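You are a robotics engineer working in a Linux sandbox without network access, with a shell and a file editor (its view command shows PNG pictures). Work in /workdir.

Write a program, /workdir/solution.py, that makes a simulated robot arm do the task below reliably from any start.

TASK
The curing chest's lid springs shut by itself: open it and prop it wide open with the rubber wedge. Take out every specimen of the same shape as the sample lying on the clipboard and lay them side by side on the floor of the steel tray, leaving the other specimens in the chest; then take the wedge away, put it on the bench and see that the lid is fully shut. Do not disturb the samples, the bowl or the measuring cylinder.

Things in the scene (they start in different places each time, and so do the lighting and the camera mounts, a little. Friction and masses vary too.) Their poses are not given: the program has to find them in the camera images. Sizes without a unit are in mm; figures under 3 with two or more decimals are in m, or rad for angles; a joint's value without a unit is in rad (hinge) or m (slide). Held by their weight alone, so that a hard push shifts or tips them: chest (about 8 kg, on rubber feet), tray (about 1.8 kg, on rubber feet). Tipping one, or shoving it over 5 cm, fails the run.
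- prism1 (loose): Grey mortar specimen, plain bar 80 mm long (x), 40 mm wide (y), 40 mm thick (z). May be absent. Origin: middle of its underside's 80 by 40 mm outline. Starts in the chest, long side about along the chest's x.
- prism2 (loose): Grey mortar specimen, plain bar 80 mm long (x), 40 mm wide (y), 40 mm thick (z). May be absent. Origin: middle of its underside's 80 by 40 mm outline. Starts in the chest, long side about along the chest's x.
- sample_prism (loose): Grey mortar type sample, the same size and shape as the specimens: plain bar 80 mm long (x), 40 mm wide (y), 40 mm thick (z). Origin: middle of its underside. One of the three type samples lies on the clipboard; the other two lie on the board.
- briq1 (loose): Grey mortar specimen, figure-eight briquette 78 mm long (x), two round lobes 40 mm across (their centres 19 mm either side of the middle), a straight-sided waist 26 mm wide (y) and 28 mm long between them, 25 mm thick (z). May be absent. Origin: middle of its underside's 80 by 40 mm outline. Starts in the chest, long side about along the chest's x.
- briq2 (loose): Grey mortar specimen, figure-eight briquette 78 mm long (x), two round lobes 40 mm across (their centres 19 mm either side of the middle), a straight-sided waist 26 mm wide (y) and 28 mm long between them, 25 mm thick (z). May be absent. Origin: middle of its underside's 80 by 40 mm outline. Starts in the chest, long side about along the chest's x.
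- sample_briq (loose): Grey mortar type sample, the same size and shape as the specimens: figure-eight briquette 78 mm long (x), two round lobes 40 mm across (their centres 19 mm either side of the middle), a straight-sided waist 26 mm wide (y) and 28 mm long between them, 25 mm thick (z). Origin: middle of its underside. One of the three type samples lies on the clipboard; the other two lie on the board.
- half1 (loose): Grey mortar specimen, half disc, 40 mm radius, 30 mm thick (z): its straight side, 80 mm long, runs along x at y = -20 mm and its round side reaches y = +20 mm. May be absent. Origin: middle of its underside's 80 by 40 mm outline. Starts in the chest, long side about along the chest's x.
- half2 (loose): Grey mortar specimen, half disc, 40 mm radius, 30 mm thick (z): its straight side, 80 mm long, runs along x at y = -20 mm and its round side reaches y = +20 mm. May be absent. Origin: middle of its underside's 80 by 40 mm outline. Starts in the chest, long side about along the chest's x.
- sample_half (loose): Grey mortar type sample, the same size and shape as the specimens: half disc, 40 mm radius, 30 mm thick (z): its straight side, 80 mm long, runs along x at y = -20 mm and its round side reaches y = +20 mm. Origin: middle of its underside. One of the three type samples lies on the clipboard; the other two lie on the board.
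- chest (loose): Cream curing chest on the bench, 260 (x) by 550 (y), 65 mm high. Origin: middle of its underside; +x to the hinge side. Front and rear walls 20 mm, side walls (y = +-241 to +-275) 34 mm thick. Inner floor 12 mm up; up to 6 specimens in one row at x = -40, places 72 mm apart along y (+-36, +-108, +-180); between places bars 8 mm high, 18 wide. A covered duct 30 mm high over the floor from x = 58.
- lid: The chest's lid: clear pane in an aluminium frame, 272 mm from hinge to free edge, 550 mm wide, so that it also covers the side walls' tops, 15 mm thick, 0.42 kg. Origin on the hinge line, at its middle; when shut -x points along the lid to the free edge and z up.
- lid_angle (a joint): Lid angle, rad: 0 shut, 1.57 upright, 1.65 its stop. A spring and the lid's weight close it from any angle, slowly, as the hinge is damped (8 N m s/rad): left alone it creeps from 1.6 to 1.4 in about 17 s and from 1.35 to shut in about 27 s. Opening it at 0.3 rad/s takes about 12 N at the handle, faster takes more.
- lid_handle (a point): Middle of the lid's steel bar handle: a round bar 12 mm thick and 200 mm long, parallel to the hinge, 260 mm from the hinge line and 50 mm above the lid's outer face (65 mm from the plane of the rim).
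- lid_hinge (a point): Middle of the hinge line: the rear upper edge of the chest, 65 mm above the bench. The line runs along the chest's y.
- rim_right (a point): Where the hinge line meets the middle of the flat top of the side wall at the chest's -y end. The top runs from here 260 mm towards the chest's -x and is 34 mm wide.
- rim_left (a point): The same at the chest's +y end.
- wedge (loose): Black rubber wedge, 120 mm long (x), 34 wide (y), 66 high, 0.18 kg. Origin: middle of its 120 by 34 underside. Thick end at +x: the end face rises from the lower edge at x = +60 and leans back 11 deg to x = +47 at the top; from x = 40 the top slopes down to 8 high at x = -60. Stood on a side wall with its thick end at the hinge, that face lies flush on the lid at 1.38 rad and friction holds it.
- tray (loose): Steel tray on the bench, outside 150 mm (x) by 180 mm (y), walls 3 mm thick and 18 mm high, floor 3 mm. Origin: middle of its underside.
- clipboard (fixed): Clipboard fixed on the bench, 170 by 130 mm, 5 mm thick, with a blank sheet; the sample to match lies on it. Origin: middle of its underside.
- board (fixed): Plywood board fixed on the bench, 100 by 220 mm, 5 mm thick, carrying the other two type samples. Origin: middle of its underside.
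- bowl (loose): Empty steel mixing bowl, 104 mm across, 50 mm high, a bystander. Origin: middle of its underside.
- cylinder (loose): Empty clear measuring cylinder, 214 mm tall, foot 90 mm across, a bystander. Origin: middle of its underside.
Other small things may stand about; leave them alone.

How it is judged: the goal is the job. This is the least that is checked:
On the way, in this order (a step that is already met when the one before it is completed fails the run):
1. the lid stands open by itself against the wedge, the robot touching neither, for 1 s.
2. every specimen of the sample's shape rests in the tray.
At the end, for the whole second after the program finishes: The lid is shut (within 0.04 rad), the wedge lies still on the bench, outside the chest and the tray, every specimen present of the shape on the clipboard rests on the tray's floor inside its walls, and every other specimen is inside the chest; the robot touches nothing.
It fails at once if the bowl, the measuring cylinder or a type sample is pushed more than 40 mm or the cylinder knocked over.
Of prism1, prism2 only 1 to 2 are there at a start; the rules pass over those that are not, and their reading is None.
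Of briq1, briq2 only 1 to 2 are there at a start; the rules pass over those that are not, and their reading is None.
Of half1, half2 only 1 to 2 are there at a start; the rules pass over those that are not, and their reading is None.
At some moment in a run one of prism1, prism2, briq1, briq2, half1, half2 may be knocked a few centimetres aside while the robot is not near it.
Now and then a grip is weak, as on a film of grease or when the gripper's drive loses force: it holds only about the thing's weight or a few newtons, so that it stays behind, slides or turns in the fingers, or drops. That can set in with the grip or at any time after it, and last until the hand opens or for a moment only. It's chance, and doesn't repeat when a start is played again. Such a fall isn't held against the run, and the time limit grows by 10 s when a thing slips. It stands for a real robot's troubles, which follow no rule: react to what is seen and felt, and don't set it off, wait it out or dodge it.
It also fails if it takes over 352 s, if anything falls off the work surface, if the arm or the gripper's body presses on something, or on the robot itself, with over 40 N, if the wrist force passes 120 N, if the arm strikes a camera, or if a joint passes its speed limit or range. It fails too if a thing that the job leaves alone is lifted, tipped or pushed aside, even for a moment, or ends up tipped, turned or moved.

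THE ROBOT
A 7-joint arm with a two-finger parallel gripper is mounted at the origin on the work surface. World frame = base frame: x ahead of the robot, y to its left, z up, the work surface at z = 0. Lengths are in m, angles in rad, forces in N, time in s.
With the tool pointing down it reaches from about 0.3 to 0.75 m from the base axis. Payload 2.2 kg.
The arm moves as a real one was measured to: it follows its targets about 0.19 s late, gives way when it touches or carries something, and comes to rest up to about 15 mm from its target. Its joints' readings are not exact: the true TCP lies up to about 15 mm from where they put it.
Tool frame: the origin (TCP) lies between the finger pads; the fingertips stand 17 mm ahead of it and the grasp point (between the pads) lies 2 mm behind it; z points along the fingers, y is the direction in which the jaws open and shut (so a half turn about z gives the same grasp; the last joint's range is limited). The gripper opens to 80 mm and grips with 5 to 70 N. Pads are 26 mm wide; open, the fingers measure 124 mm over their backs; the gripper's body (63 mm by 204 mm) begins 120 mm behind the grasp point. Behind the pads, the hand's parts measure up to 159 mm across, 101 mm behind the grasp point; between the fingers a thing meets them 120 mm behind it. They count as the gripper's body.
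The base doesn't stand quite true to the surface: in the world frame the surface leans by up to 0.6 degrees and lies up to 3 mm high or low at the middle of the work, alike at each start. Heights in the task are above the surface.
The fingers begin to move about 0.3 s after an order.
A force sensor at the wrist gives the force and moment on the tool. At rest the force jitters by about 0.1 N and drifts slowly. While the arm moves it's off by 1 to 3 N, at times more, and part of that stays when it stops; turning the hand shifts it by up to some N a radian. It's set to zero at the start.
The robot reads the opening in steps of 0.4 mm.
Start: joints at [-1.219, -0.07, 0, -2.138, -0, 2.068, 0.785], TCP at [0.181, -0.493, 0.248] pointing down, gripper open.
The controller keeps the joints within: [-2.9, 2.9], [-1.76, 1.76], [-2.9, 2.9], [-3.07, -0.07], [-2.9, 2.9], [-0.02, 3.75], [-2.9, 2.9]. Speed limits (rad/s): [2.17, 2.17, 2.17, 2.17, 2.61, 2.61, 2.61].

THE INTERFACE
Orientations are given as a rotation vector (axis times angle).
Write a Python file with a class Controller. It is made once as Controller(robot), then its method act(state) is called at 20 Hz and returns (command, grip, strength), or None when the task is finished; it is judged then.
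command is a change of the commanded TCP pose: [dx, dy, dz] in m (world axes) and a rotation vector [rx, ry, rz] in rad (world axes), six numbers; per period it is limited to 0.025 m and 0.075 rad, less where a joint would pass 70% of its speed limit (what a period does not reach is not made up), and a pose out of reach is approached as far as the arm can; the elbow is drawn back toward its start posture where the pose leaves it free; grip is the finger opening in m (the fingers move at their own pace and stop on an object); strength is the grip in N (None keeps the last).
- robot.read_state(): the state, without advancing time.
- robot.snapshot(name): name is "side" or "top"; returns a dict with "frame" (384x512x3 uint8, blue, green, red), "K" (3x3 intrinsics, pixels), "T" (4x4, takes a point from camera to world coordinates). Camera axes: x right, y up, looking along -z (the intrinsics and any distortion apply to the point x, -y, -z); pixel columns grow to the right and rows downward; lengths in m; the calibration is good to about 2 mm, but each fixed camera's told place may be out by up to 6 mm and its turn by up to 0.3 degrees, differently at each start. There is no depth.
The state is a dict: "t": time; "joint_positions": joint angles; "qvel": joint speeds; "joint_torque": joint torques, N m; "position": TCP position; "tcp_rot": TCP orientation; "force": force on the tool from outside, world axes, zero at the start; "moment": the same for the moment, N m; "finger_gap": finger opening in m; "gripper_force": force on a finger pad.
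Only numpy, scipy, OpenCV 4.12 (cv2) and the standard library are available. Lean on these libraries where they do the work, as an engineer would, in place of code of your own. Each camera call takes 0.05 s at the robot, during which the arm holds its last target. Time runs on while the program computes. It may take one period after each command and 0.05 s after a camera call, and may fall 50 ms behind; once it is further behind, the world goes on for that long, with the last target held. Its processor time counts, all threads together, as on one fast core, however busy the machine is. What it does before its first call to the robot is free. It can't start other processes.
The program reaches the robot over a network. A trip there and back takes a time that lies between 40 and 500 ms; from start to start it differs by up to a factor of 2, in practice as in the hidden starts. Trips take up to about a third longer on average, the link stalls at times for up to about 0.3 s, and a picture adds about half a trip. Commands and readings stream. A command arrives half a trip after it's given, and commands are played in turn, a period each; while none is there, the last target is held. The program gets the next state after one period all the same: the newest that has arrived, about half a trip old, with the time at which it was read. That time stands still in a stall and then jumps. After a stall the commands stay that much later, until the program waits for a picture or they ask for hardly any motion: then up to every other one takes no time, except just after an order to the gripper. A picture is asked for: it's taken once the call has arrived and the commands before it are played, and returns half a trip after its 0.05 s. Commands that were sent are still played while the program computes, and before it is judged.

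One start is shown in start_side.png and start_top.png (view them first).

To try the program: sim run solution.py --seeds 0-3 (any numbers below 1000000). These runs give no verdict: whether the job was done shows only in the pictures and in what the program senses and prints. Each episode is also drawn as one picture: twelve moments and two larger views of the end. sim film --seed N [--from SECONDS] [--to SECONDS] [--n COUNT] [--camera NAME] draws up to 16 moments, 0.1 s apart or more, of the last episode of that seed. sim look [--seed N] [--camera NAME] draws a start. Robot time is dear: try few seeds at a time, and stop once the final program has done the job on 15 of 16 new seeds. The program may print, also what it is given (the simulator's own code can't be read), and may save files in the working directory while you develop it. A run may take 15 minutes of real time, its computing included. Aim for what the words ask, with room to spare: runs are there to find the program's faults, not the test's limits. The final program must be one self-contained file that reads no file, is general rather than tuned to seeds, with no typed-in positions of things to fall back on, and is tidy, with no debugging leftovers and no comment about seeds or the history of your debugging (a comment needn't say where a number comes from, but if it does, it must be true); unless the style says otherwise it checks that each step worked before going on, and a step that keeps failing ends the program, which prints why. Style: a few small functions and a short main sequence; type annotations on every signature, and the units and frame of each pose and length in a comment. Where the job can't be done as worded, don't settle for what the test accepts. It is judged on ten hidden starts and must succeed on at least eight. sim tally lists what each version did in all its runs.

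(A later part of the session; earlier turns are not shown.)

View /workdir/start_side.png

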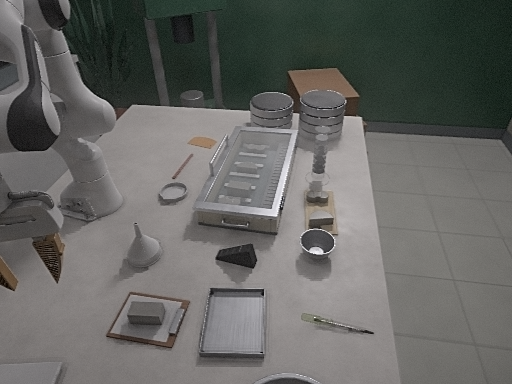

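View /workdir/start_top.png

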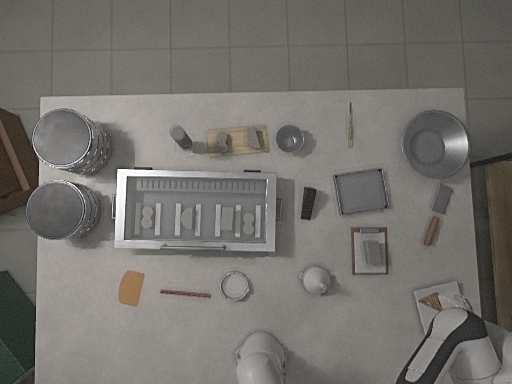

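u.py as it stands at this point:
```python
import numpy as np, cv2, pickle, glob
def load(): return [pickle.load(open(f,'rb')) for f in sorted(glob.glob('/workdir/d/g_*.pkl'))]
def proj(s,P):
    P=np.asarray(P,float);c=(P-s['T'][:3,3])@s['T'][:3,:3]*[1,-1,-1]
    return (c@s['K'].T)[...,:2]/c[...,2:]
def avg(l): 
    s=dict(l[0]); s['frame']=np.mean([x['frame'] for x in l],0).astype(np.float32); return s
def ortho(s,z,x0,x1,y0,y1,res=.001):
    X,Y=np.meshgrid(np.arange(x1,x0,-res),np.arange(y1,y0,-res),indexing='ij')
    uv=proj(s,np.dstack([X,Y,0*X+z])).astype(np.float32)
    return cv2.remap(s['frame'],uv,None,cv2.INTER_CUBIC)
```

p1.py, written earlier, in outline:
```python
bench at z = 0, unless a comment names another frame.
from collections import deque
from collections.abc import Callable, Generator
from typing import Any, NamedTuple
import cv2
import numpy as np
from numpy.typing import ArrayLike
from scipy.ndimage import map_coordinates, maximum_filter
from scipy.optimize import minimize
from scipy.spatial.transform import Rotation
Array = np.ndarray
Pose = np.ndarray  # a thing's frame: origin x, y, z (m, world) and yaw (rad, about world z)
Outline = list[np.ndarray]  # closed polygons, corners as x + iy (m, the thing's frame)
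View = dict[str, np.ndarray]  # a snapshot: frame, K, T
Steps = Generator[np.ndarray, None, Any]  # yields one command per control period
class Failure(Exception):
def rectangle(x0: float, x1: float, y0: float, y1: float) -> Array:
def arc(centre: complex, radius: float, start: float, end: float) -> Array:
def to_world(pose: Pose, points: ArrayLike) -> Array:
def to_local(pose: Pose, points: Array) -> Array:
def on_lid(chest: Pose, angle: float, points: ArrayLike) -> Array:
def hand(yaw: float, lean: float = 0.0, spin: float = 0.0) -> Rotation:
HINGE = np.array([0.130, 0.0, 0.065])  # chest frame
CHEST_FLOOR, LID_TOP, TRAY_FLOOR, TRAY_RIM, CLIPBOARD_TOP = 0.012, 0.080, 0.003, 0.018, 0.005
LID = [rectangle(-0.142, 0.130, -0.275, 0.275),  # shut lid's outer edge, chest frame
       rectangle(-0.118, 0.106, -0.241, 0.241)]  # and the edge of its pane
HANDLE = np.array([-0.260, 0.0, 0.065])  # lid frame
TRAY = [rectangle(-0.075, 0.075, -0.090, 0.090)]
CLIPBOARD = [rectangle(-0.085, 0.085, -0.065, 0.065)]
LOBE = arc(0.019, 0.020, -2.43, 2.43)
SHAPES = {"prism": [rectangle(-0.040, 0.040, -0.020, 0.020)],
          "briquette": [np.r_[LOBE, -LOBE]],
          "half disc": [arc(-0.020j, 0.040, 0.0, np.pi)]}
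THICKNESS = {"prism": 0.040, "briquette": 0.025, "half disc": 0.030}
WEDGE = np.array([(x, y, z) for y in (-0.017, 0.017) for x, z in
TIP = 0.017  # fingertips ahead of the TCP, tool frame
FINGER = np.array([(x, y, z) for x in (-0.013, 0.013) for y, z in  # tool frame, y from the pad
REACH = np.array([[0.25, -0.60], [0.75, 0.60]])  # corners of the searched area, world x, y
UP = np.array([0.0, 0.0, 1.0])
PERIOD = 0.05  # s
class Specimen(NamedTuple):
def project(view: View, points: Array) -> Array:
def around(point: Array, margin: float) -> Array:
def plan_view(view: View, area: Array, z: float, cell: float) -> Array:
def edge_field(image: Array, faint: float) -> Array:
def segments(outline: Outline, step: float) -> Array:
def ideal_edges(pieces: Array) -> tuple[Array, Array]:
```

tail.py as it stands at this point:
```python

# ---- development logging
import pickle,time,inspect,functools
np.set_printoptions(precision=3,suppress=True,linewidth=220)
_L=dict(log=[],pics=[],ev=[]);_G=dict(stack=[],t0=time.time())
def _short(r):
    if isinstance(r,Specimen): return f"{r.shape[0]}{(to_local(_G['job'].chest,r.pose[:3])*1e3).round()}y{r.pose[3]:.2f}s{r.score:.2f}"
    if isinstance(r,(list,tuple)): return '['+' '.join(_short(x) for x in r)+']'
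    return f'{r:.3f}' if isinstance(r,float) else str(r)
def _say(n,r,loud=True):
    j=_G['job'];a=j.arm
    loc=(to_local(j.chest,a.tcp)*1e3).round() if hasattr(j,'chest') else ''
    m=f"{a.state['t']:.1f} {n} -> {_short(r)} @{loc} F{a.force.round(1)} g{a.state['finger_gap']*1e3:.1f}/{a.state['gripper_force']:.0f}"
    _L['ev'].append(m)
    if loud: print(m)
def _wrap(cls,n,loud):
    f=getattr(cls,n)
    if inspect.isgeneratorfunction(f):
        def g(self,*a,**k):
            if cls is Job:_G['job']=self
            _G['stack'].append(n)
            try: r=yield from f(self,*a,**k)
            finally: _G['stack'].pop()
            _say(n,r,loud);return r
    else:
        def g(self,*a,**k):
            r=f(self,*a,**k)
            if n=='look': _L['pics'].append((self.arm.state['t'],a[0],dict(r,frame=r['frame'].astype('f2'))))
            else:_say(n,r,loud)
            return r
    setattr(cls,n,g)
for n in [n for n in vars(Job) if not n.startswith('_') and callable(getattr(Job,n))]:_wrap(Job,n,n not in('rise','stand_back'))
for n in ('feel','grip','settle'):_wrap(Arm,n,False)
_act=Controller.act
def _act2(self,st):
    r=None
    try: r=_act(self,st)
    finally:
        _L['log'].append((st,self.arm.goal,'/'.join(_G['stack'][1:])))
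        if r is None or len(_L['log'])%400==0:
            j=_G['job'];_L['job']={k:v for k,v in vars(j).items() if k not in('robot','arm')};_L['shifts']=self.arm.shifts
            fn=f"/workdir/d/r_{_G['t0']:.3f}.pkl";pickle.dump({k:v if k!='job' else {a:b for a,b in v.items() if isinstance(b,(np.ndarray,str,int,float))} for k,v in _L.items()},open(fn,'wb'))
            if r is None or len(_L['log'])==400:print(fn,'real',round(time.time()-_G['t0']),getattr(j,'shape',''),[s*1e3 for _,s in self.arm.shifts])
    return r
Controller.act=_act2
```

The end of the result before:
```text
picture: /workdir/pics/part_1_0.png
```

```bash
cd /workdir; sim film --seed 0 --from 50 --to 95 --n 16;  python3 -c "
import cv2,numpy as np,glob
R=[]
for f,(x,y) in (('pics/part_0_1.png',(140,45)),(sorted(glob.glob('pics/part_*_0.png'))[-1],(130,45))):
  im=cv2.imread(f);T=[cv2.resize(im[i//4*225+y:i//4*225+y+95,i%4*300+x:i%4*300+x+52],None,fx=3.6,fy=3.6,interpolation=cv2.INTER_CUBIC) for i in range(16)]
  R+=[np.hstack(T[:8]),np.hstack(T[8:])]
cv2.imwrite('a.png',cv2.convertScaleAbs(np.vstack(R),alpha=1.5))"
```

View /workdir/a.png

```text
picture: /workdir/pics/part_2_0.png
```

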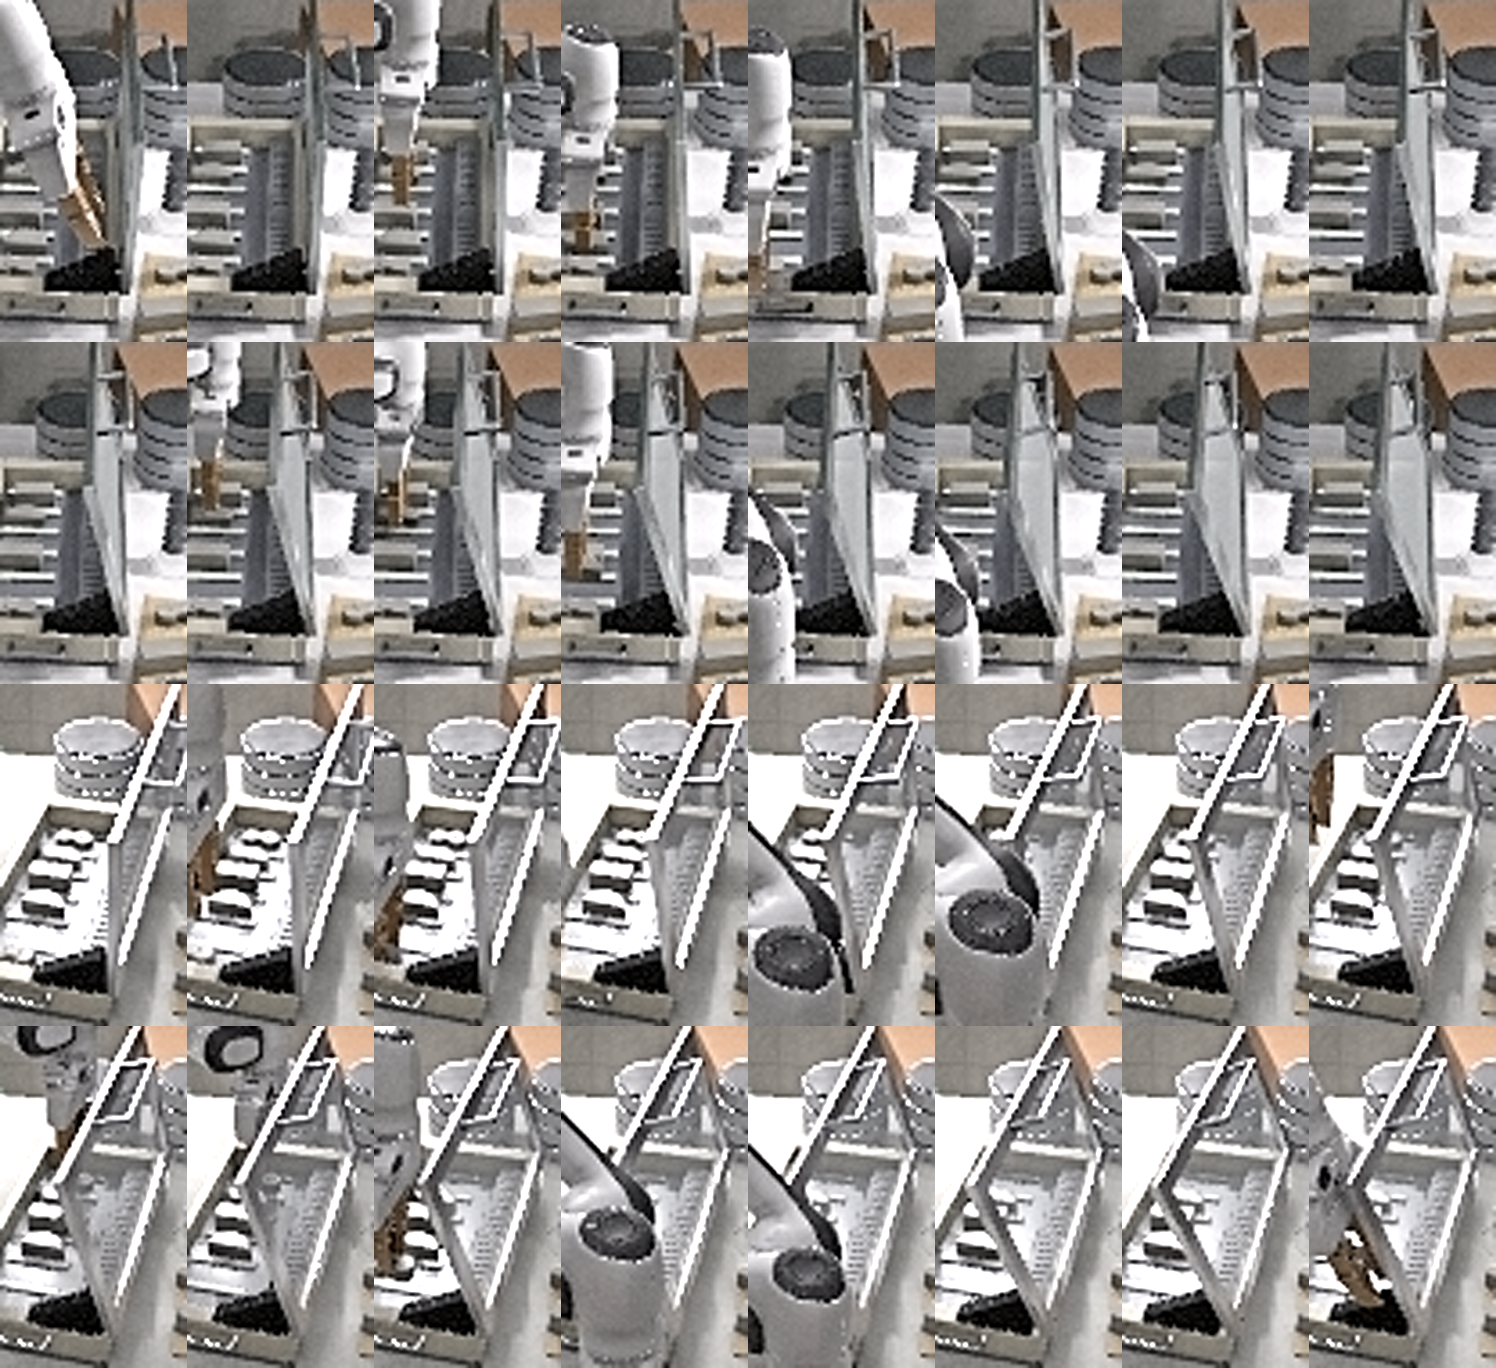

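```bash
cd /workdir; cat > x.py <<'E'
def seat_wedge(self):
        arm = self.arm
        mode={'briquette':0,'half disc':1,'prism':2}[self.shape]
        seat = WEDGE_SEAT + self.wedge_grasp+[0,(0,0,-.005)[mode],0]
        yield from arm.move(arm.tcp + 0.095 * UP, speed=0.15)
        yield from arm.move(to_world(self.chest, seat + [-0.03, 0, 0.03]), hand(self.chest[3], WEDGE_LEAN))
        yield from arm.move(to_world(self.chest, seat + [-0.008, 0, 0.012]), speed=0.06)
        yield from arm.settle(0.8)
        c=yield from arm.feel(to_world(self.chest, seat + [0.02, 0, 0.012]), limit=3.0)
        if mode:
            yield from arm.move(c-[(0,.008,.002)[mode],0,0],speed=.05)
            yield from arm.settle()
        yield from arm.feel(arm.goal + arm.shift(arm.goal) - 0.03 * UP, limit=6.0)
        yield from arm.grip(0.06)
def run(self):
        self.survey()
        yield from self.calibrate()
        yield from self.pull_lid()
        yield from self.arm.move(to_world(self.chest, [-0.06, -0.30, 0.39]), hand(self.chest[3], WEDGE_LEAN, 0.3))
        yield from self.take_wedge(self.wedge_home)
        yield from self.seat_wedge()
        yield from self.stand_back()
        for i in range(24):
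            self.lid()
            yield from self.arm.wait(3)
Job.run=run;Job.seat_wedge=seat_wedge
E
cat p1.py p2.py x.py tail.py > e2.py; sim run e2.py --seeds 0-2 | cut -c1-90 | sed 's/\(lid -> .....\).*/\1/' | awk '/ lid ->/{printf "%s:%s ",$1,$4;next}{print}'
```

```text
seed 0: ran (133.01 s, 1.61 s of it while the program computed)
  peaks (forces smoothed over 0.04 s; joint_speed as a share of its limit): {'wrist_N': 16
  printed:
    0.0 survey -> None @[-259. -736.  247.] F[0. 0. 0.] g80.5/0
    17.0 calibrate -> None @[ -4. 198.  95.] F[-2.4 -1.3  2.5] g80.2/0
    /workdir/d/r_1799218140.686.pkl real 45 briquette [array([-6.98 , -0.31 , -4.298]), ar
    33.4 pull_lid -> True 
    40.3 take_wedge -> True @[  27. -388.   31.] F[-0.7 -0.4 -0.8] g32.1/50
    46.8 seat_wedge -> None @[ 106. -259.   94.] F[-1.6  0.2 -0.1] g59.0/0
49.5:1.520 53.0:1.490 56.5:1.450 60.0:1.440 63.4:1.380 66.8:1.350 70.2:1.320 73.6:1.300 77.0:1.270 80.4:1.240 83.8:1.210 87.2:1.180 90.6:1.160 94.0:1.150 97.4:1.140 100.8:1.140 104.2:1.140 107.6:1.140 111.1:1.140 114.5:1.140 117.9:1.140 121.3:1.140 124.7:1.140 128.1:1.140     131.6 run -> None @[-147. -442.  251.] F[-0.9 -0.  -0.1] g59.8/0
    /workdir/d/r_1799218140.686.pkl real 293 briquette [array([-6.98 , -0.31 , -4.298]), a
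seed 1: ran (142.24 s, 2.07 s of it while the program computed)
  peaks (forces smoothed over 0.04 s; joint_speed as a share of its limit): {'wrist_N': 15
  printed:
    0.0 survey -> None @[-415. -705.  247.] F[0. 0. 0.] g80.5/0
    18.6 calibrate -> None @[ -7. 202.  95.] F[-1.1  0.3  3.1] g80.2/0
    /workdir/d/r_1799218140.686.pkl real 44 half disc [array([-8.625,  6.751, -4.31 ]), ar
    34.9 pull_lid -> True 
    42.0 take_wedge -> True @[ -60. -443.   31.] F[-2.   1.3  2.7] g32.1/50
    52.1 seat_wedge -> None @[  88. -256.   89.] F[-0.4  0.8  0.3] g59.0/0
54.8:1.480 58.5:1.440 62.0:1.420 65.6:1.350 69.2:1.300 72.8:1.240 76.4:1.210 80.0:1.430 83.6:1.170 87.3:1.170 90.8:1.170 94.4:1.160 97.9:1.170 101.5:1.160 105.1:1.170 108.6:1.170 112.2:1.170 115.8:1.170 119.2:1.170 122.9:1.160 126.5:1.170 130.1:1.170 133.6:1.170 137.2:1.170     140.8 run -> None @[-156. -441.  258.] F[ 0.3  1.1 -0. ] g59.8/0
    /workdir/d/r_1799218140.686.pkl real 314 half disc [array([-8.625,  6.751, -4.31 ]), a
seed 2: ran (141.24 s, 1.93 s of it while the program computed)
  peaks (forces smoothed over 0.04 s; joint_speed as a share of its limit): {'wrist_N': 15
  printed:
    0.0 survey -> None @[-262. -733.  247.] F[0. 0. 0.] g80.5/0
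    18.5 calibrate -> None @[ -4. 199.  94.] F[-1.5 -0.4  4.9] g80.2/1
    /workdir/d/r_1799218140.686.pkl real 48 prism [array([-3.305,  0.891, -4.256]), array(
    34.9 pull_lid -> True 
    41.9 take_wedge -> True @[  10. -398.   31.] F[-0.8 -0.2 -0.5] g32.1/50
    51.4 seat_wedge -> None @[  86. -263.   88.] F[-0.1  0.2 -0.2] g59.0/0
54.2:1.490 57.7:1.440 61.5:1.430 65.0:1.360 68.6:1.330 72.2:1.310 75.7:1.290 79.3:1.270 82.9:1.250 86.4:1.240 90.0:1.220 93.6:1.220 97.1:1.220 100.7:1.220 104.2:1.220 107.8:1.220 111.3:1.220 114.9:1.220 118.4:1.220 122.0:1.220 125.5:1.220 129.1:1.220 132.6:1.220 136.2:1.220     139.7 run -> None @[-164. -442.  258.] F[-0.1  0.4 -0.1] g59.8/0
    /workdir/d/r_1799218140.686.pkl real 306 prism [array([-3.305,  0.891, -4.256]), array
seed 0 drawn, picture: /workdir/pics/film_26_0.png
seed 1 drawn, picture: /workdir/pics/film_26_1.png
seed 2 drawn, picture: /workdir/pics/film_26_2.png
3 run
```

```bash
cd /workdir; sed -i "s/t0=time.time())/t0=time.time(),id=__import__('os').urandom(2).hex())/; s/{_G\['t0'\]:.3f}.pkl/{_G['t0']:.0f}_{_G['id']}.pkl/" tail.py; cat > t10.py <<'E'
from u import *; from p1 import *; import sys
L=pickle.load(open(sorted(glob.glob('d/r_*'))[-1],'rb'));ch=L['job']['chest'];print(L['job'])
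print('\n'.join(e for e in L['ev'] if 42<float(e.split()[0])<54))
P=[(t,n,dict(v,frame=v['frame'].astype('f4'))) for t,n,v in L['pics'] if t>45]
R=[]
for cam in ('side','top'):
  T=[]
  for t,n,v in [p for p in P if p[1]==cam][:10]:
    c=proj(v,to_world(ch,[.07,-.258,.09]));im=cv2.resize(cv2.getRectSubPix(v['frame'],(60,50),tuple(c)),None,fx=5,fy=5,interpolation=cv2.INTER_CUBIC);im=255*(np.maximum(im,0)/200)**.7;im[::25,::5]=(0,0,255);im[::5,::25]=(0,0,255);T.append(im)
  R+=[np.hstack(T[:5]),np.hstack(T[5:])]
cv2.imwrite('a.png',cv2.convertScaleAbs(np.vstack(R)))
E
python3 t10.py
```

View /workdir/a.png

```text
{'side_shift': array([-0.00138425,  0.01161003,  0.        ]), 'chest': array([0.51630737, 0.25358247, 0.        , 0.10896108]), 'tray': array([ 0.55930342, -0.37431197,  0.        , -0.03229335]), 'wedge_home': array([ 0.48545902, -0.19294694,  0.        ,  0.01359445]), 'shape': 'half disc', 'wedge_grasp': array([ 0.01947542, -0.        ,  0.03134108])}
45.4 settle -> None @[  83. -258.  110.] F[ 0.2  1.2 -1.8] g32.1/50
46.6 feel -> [0.636 0.007 0.108] @[  94. -258.  107.] F[-4.1  1.   0.1] g32.1/50
49.1 settle -> None @[  87. -257.  111.] F[ 0.2  0.7 -1.6] g32.1/50
51.1 feel -> None @[  81. -257.   98.] F[-2.   0.9  4.3] g32.1/50
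52.1 grip -> None @[  88. -256.   89.] F[-0.4  0.8  0.3] g59.0/0
52.1 seat_wedge -> None @[  88. -256.   89.] F[-0.4  0.8  0.3] g59.0/0
53.1 rise -> None @[  87. -254.  149.] F[-0.2  2.   0.3] g59.8/0
```

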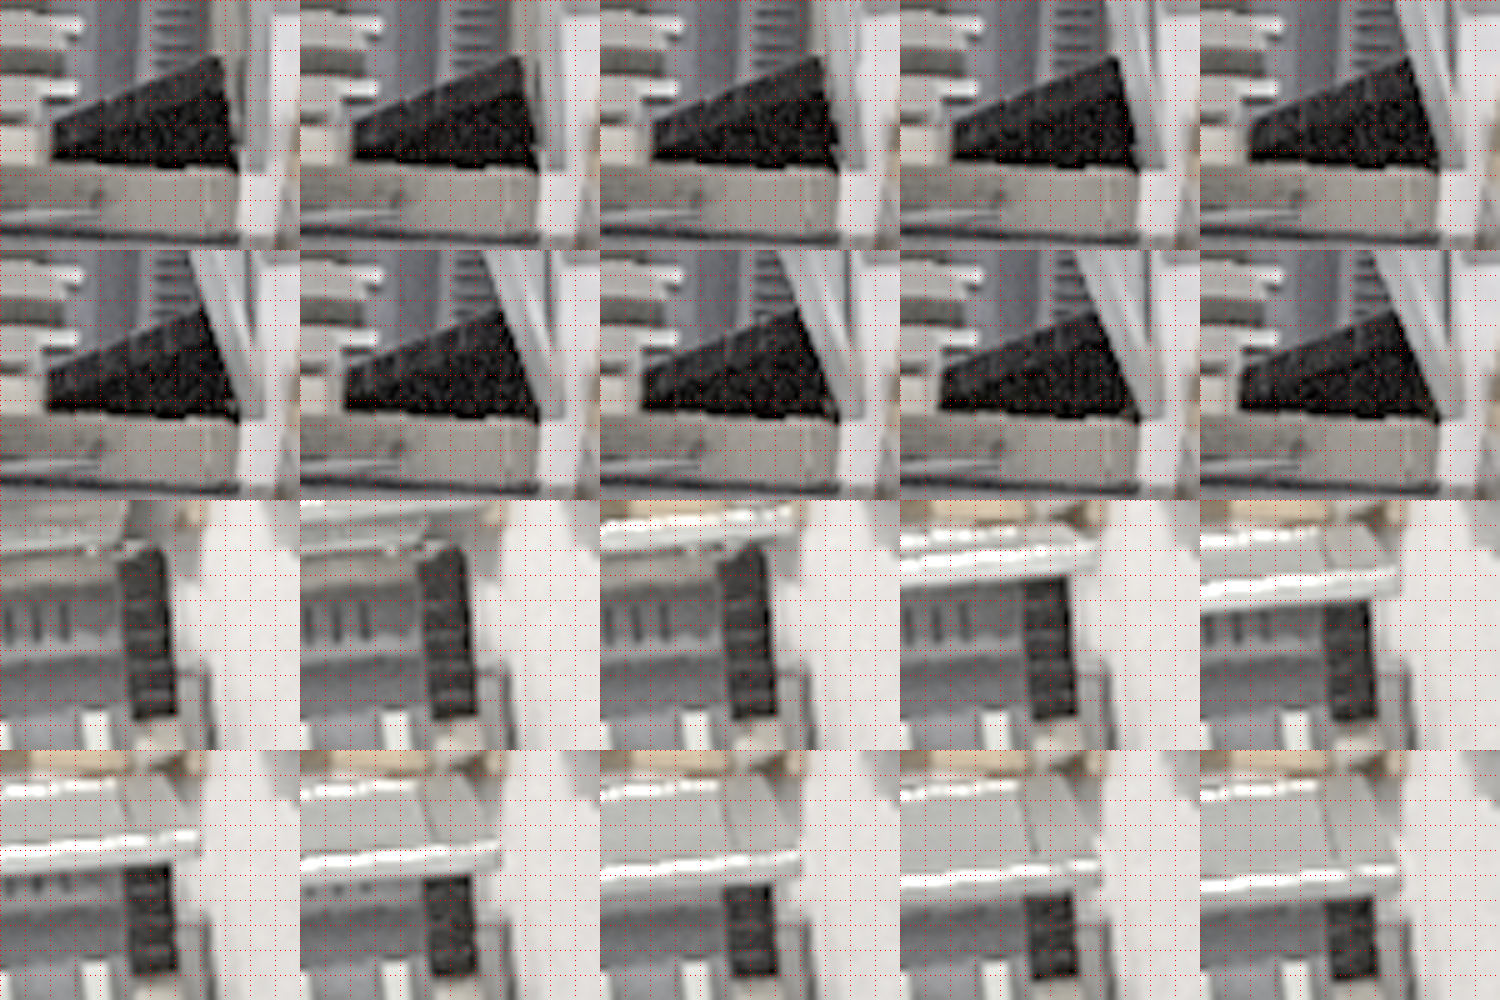

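```bash
cd /workdir; cat > t11.py <<'E'
from u import *; from p1 import *; import sys
def face(v,s):
    p=np.outer([.2,.45,.7],segments(SHAPES[s.shape],.004)[:,0]).ravel()
    uv=project(v,to_world(s.pose,np.c_[p.real,p.imag,0*p.real])).astype('f4')
    L=np.log(cv2.remap(v['frame'],uv[None],None,cv2.INTER_LINEAR)[0]+10)
    return L.mean(1).std(),(L[:,2]-L[:,0]).mean(),L.mean()
def rep(v,fr,floor,m,lim):
    B=np.log(plan_view(v,REACH,0,.01).clip(0)+10);ref=np.median(B[...,2]-B[...,0]);b=np.median(B)
    C=[(s,face(v,s)) for sh in SHAPES for s in find_shape(v,sh,floor,around(fr,m),25) if (abs(to_local(fr,s.pose[:3]))[:2]<lim).all()]
    K=[]
    for s,f in sorted(C,key=lambda c:-(c[0].score-3*c[1][0])):
        if all(np.linalg.norm((s.pose-k.pose)[:2])>.04 for k,_ in K):K.append((s,f))
    out=[]
    for s,f in K[:7]:
        alt=max([c.score-3*g[0] for c,g in C if c.shape!=s.shape and np.linalg.norm((s.pose-c.pose)[:2])<.04],default=0)
        if s.score-3*f[0]>.35:out.append(f"{s.shape[0]}{int(to_local(fr,s.pose[:3])[1]*1e3)}:{100*(s.score-3*f[0]):.0f}/{100*alt:.0f},sd{f[0]*1e3:.0f},w{(f[1]-ref)*1e3:.0f},b{(f[2]-b)*100:.0f}")
    return ' '.join(out)
for f in sorted(glob.glob('d/r_*'))[:3]:
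    L=pickle.load(open(f,'rb'));ch=L['job']['chest']
    P={round(t):dict(v,frame=v['frame'].astype('f4')) for t,n,v in L['pics'][::-1] if n=='top' and 45<t<100}
    for t,v in P.items(): print(t,rep(v,ch,.012,.24,[.1,.23]),'\n    TRAY',rep(v,L['job']['tray'],.003,.07,[.06,.08]))
for d in load()[3:]:
    v=avg(d['top']);print(rep(v,find_thing(v,'',LID,.08,REACH),.012,.24,[.1,.23]))
E
python3 t11.py
```

```text
95 h-180:79/30,sd18,w34,b-13 h-103:65/39,sd21,w32,b-8 b107:62/-27,sd45,w25,b1 h27:43/35,sd32,w-52,b-9 h-44:42/38,sd24,w-54,b-12 
    TRAY p-25:52/42,sd33,w34,b-20
73 h-180:76/37,sd19,w34,b-17 h-103:68/42,sd19,w32,b-12 b106:57/-57,sd49,w26,b-3 p-46:49/38,sd31,w-51,b-17 p24:47/44,sd33,w-49,b-14 
    TRAY p-26:54/47,sd26,w34,b-27
51 h-180:77/34,sd21,w34,b-15 h-107:74/16,sd21,w32,b-10 p37:68/55,sd17,w33,b-3 b106:59/2,sd54,w27,b-1 
    TRAY 
92 p-33:75/57,sd21,w33,b-9 p181:72/55,sd16,w36,b-10 b-174:65/17,sd31,w30,b-10 p-110:50/0,sd24,w-58,b-24 p-110:49/39,sd24,w-53,b-24 p99:49/44,sd26,w-55,b-27 p29:46/0,sd24,w-55,b-26 
    TRAY h-26:75/32,sd12,w32,b-17 h41:72/28,sd16,w33,b-18 h71:36/8,sd58,w-35,b-35
71 p-33:75/57,sd20,w33,b-10 h106:74/29,sd22,w35,b-11 p181:73/54,sd15,w36,b-11 b-174:63/-3,sd30,w30,b-9 
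    TRAY h-26:72/23,sd14,w32,b-18
51 h-107:81/25,sd20,w32,b1 p-33:73/55,sd23,w33,b-2 h106:72/26,sd21,w34,b-3 p181:70/54,sd22,w36,b-2 b-174:63/-3,sd31,w30,b-2 
    TRAY 
89 h-35:77/37,sd19,w3,b-1 p38:70/53,sd12,w5,b2 h110:68/5,sd22,w1,b2 p-116:50/46,sd34,w-71,b-11 p-186:46/40,sd47,w-69,b-15 p132:45/0,sd60,w-49,b-30 p1:44/0,sd53,w-48,b-31 
    TRAY b41:55/24,sd46,w3,b-22 b-29:49/22,sd52,w2,b-23 b31:37/36,sd16,w-58,b-6 h-55:36/25,sd41,w-59,b-36
67 h-35:77/8,sd17,w3,b-1 b179:71/0,sd42,w0,b7 p38:69/54,sd13,w5,b3 h111:68/5,sd20,w3,b3 p-115:51/49,sd36,w-71,b-11 p-186:49/44,sd37,w-68,b-13 
    TRAY b-28:47/26,sd55,w1,b-16
49 h-35:76/5,sd22,w3,b-2 b-182:73/-12,sd43,w3,b-7 p37:69/52,sd15,w6,b2 b179:68/-13,sd43,w-2,b7 h111:68/10,sd21,w3,b3 p-116:51/44,sd32,w-70,b-12 
    TRAY 
h-39:81/46,sd11,w-2,b4 h-107:77/33,sd11,w-2,b3 p181:74/55,sd13,w-2,b6 b34:74/21,sd23,w-4,b4 p106:64/50,sd8,w-2,b6 p-181:42/-24,sd20,w-47,b-10
h-107:74/31,sd13,w-7,b-0 b35:69/24,sd25,w-10,b3 p-176:69/54,sd10,w-8,b-3 p108:65/53,sd9,w-6,b7 p-46:45/39,sd25,w-57,b-3
h-180:76/38,sd10,w10,b-3 h-106:74/34,sd10,w12,b-1 p37:64/51,sd9,w12,b4 b107:63/28,sd28,w8,b5 p152:36/0,sd61,w-19,b-9
h-177:79/32,sd13,w-21,b5 p-39:72/56,sd11,w-23,b8 p-105:70/56,sd10,w-23,b6 b110:64/20,sd16,w-23,b11 p25:46/0,sd22,w-72,b-1 h164:42/40,sd20,w-70,b2
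h181:80/32,sd13,w-16,b8 p-110:79/61,sd10,w-15,b-2 b34:75/27,sd24,w-18,b3 b107:61/15,sd31,w-17,b5 p-46:47/41,sd22,w-56,b-8
b106:78/30,sd15,w6,b5 h182:76/33,sd12,w9,b7 b-181:73/30,sd28,w6,b-2 p39:72/56,sd11,w10,b2 p-37:68/52,sd20,w7,b1 p-116:40/-18,sd26,w-30,b-10
h-107:79/30,sd10,w-8,b-1 b-182:76/27,sd22,w-8,b-3 b181:76/18,sd21,w-10,b8 h104:72/32,sd10,w-7,b5 p-36:71/54,sd9,w-8,b0 p33:68/54,sd10,w-8,b2 p224:38/0,sd31,w-33,b-24
b-178:77/20,sd20,w-17,b1 p-109:75/56,sd9,w-15,b2 b35:74/25,sd21,w-18,b6 h105:73/39,sd11,w-18,b8 p-45:45/40,sd19,w-56,b-6 p226:43/0,sd23,w-39,b-18
b176:77/26,sd26,w-14,b8 b-181:76/23,sd23,w-13,b-1 p-109:72/57,sd10,w-11,b-0 h37:65/30,sd13,w-12,b3 p94:45/40,sd20,w-65,b-3 p-45:43/32,sd22,w-65,b-6 p151:42/0,sd56,w-50,b-9
h-177:78/43,sd13,w7,b5 b34:75/31,sd20,w5,b7 h-105:75/35,sd14,w7,b5 p179:70/54,sd12,w9,b9 p-37:67/51,sd10,w6,b4 b109:56/0,sd26,w7,b7 p-156:48/0,sd30,w-27,b-23
p-179:74/57,sd11,w8,b-4 b-38:74/27,sd17,w6,b-2 h-105:74/43,sd9,w7,b-3 b35:72/25,sd18,w5,b-1 h106:70/37,sd11,w6,b1 p180:68/52,sd10,w5,b2 p-46:39/0,sd58,w-23,b-17
h177:77/40,sd14,w11,b6 p-179:77/60,sd11,w13,b-0 h-110:77/45,sd13,w12,b-1 b-39:77/22,sd20,w8,b1 b105:77/27,sd16,w9,b5 p38:71/53,sd10,w12,b3
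b-178:79/35,sd14,w8,b-5 h35:78/42,sd9,w9,b-2 h106:74/38,sd11,w10,b-1 p-33:65/51,sd9,w11,b-3 p-105:64/49,sd9,w9,b-4
```

```bash
cd /workdir; cat > t12.py <<'E'
from u import *; from p1 import *; import sys
def pts(out,z,xmax=1):
    s=segments(out,.006);s=s[s.real.mean(1)<xmax].ravel();return np.c_[s.real,s.imag,np.full(len(s),z)]-HINGE
M={'a':pts(LID,.08),'b':np.vstack([pts(LID,.08,.08),pts(LID[:1],.065,.08)]),'c':np.vstack([pts(LID,.08,.08),pts(LID[:1],.065,.08),pts([rectangle(-.136,-.124,-.1,.1)],.13)])}
A=np.arange(0,1.66,.01)
def sc(vs,ch,P,faint):
    F=[edge_field(v['frame'],faint) for v in vs]
    return np.array([sum(edge_score(f,(project(v,on_lid(ch,a,P))@[1,1j]).reshape(-1,2)) for v,f in zip(vs,F)) for a in A])
for f in sorted(glob.glob('d/r_*')):
    L=pickle.load(open(f,'rb'));ch=L['job']['chest']
    P=[(t,n,dict(v,frame=v['frame'].astype('f4'))) for t,n,v in L['pics']]
    V=[(P[i][2],P[i+1][2]) for i in range(len(P)-1) if P[i+1][1]=='side'][:16]
    for k,faint in (('a',.04),('b',.04),('c',.04),('c',.1)):
        o=[]
        for vs in V:
            s=sc(vs,ch,M[k],faint);a=A[s.argmax()];o.append(f'{a:.2f}/{100*(s.max()-s[abs(A-a)>.09].max())/s.max():.0f}')
        print(k,faint,*o)
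    print()
E
python3 t12.py
```

```text
a 0.04 0.00/19 1.52/24 1.62/31 1.61/31 1.54/34 1.51/33 1.47/36 1.44/43 1.44/25 1.38/45 1.32/37 1.25/38 1.15/41 1.05/32 0.96/31 0.83/30
b 0.04 0.00/22 1.57/31 1.63/29 1.62/27 1.58/18 1.55/23 1.52/24 1.48/28 1.44/37 1.39/37 1.33/32 1.27/31 1.19/35 1.10/27 0.97/28 0.84/31
c 0.04 0.00/25 1.57/35 1.63/35 1.62/35 1.58/28 1.55/30 1.52/31 1.48/35 1.43/42 1.39/41 1.33/37 1.27/38 1.19/40 1.09/32 0.97/32 0.84/31
c 0.1 0.00/26 1.57/47 1.63/42 1.63/42 1.58/37 1.55/39 1.52/41 1.48/43 1.44/48 1.39/49 1.33/45 1.27/45 1.19/46 1.09/38 0.97/38 0.84/40

a 0.04 0.00/26 1.51/15 1.17/4 1.17/5 0.97/22 0.85/20 0.72/19 0.56/21 0.39/16 0.19/10 0.00/24
b 0.04 0.00/29 1.56/35 1.22/17 1.22/14 0.98/33 0.86/39 0.73/49 0.57/48 0.40/35 0.20/12 0.01/22
c 0.04 0.00/27 1.56/38 1.22/32 1.21/30 0.99/42 0.86/49 0.73/49 0.57/45 0.40/33 0.21/19 0.01/19
c 0.1 0.00/30 1.56/41 1.22/31 1.21/29 0.98/46 0.86/52 0.73/52 0.57/44 0.40/36 0.21/19 0.01/20

a 0.04 0.00/28 1.52/25 1.16/33 1.15/31 0.98/41 0.86/40 0.73/25 0.58/16 0.42/15 0.23/21 0.06/29 0.00/28
b 0.04 0.00/28 1.57/31 1.16/56 1.16/55 0.98/44 0.87/43 0.74/34 0.59/28 0.42/29 0.24/28 0.07/25 0.00/28
c 0.04 0.00/29 1.57/39 1.16/58 1.16/58 0.98/48 0.87/43 0.74/31 0.59/26 0.42/30 0.24/26 0.08/26 0.00/28
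c 0.1 0.00/31 1.57/47 1.16/62 1.16/64 0.98/53 0.87/50 0.74/31 0.59/28 0.42/31 0.24/28 0.07/27 0.00/30

a 0.04 0.00/26 1.48/7 1.44/20 1.42/18 1.35/24 1.30/26 1.24/12 1.21/3 1.43/0 1.17/3 1.17/8 1.17/8 1.16/7 1.17/7 1.16/7 1.17/6
b 0.04 0.00/29 1.53/32 1.48/29 1.43/36 1.36/30 1.31/28 1.28/27 1.26/22 1.24/14 1.22/18 1.22/16 1.21/15 1.22/14 1.21/14 1.21/15 1.21/12
c 0.04 0.00/27 1.53/36 1.48/33 1.43/40 1.35/35 1.31/34 1.28/34 1.26/37 1.24/31 1.22/32 1.21/31 1.21/31 1.21/30 1.21/30 1.21/31 1.21/28
c 0.1 0.00/30 1.53/39 1.48/36 1.43/44 1.35/42 1.31/37 1.28/40 1.26/36 1.24/29 1.22/31 1.21/30 1.21/30 1.21/29 1.21/30 1.21/30 1.21/28
```

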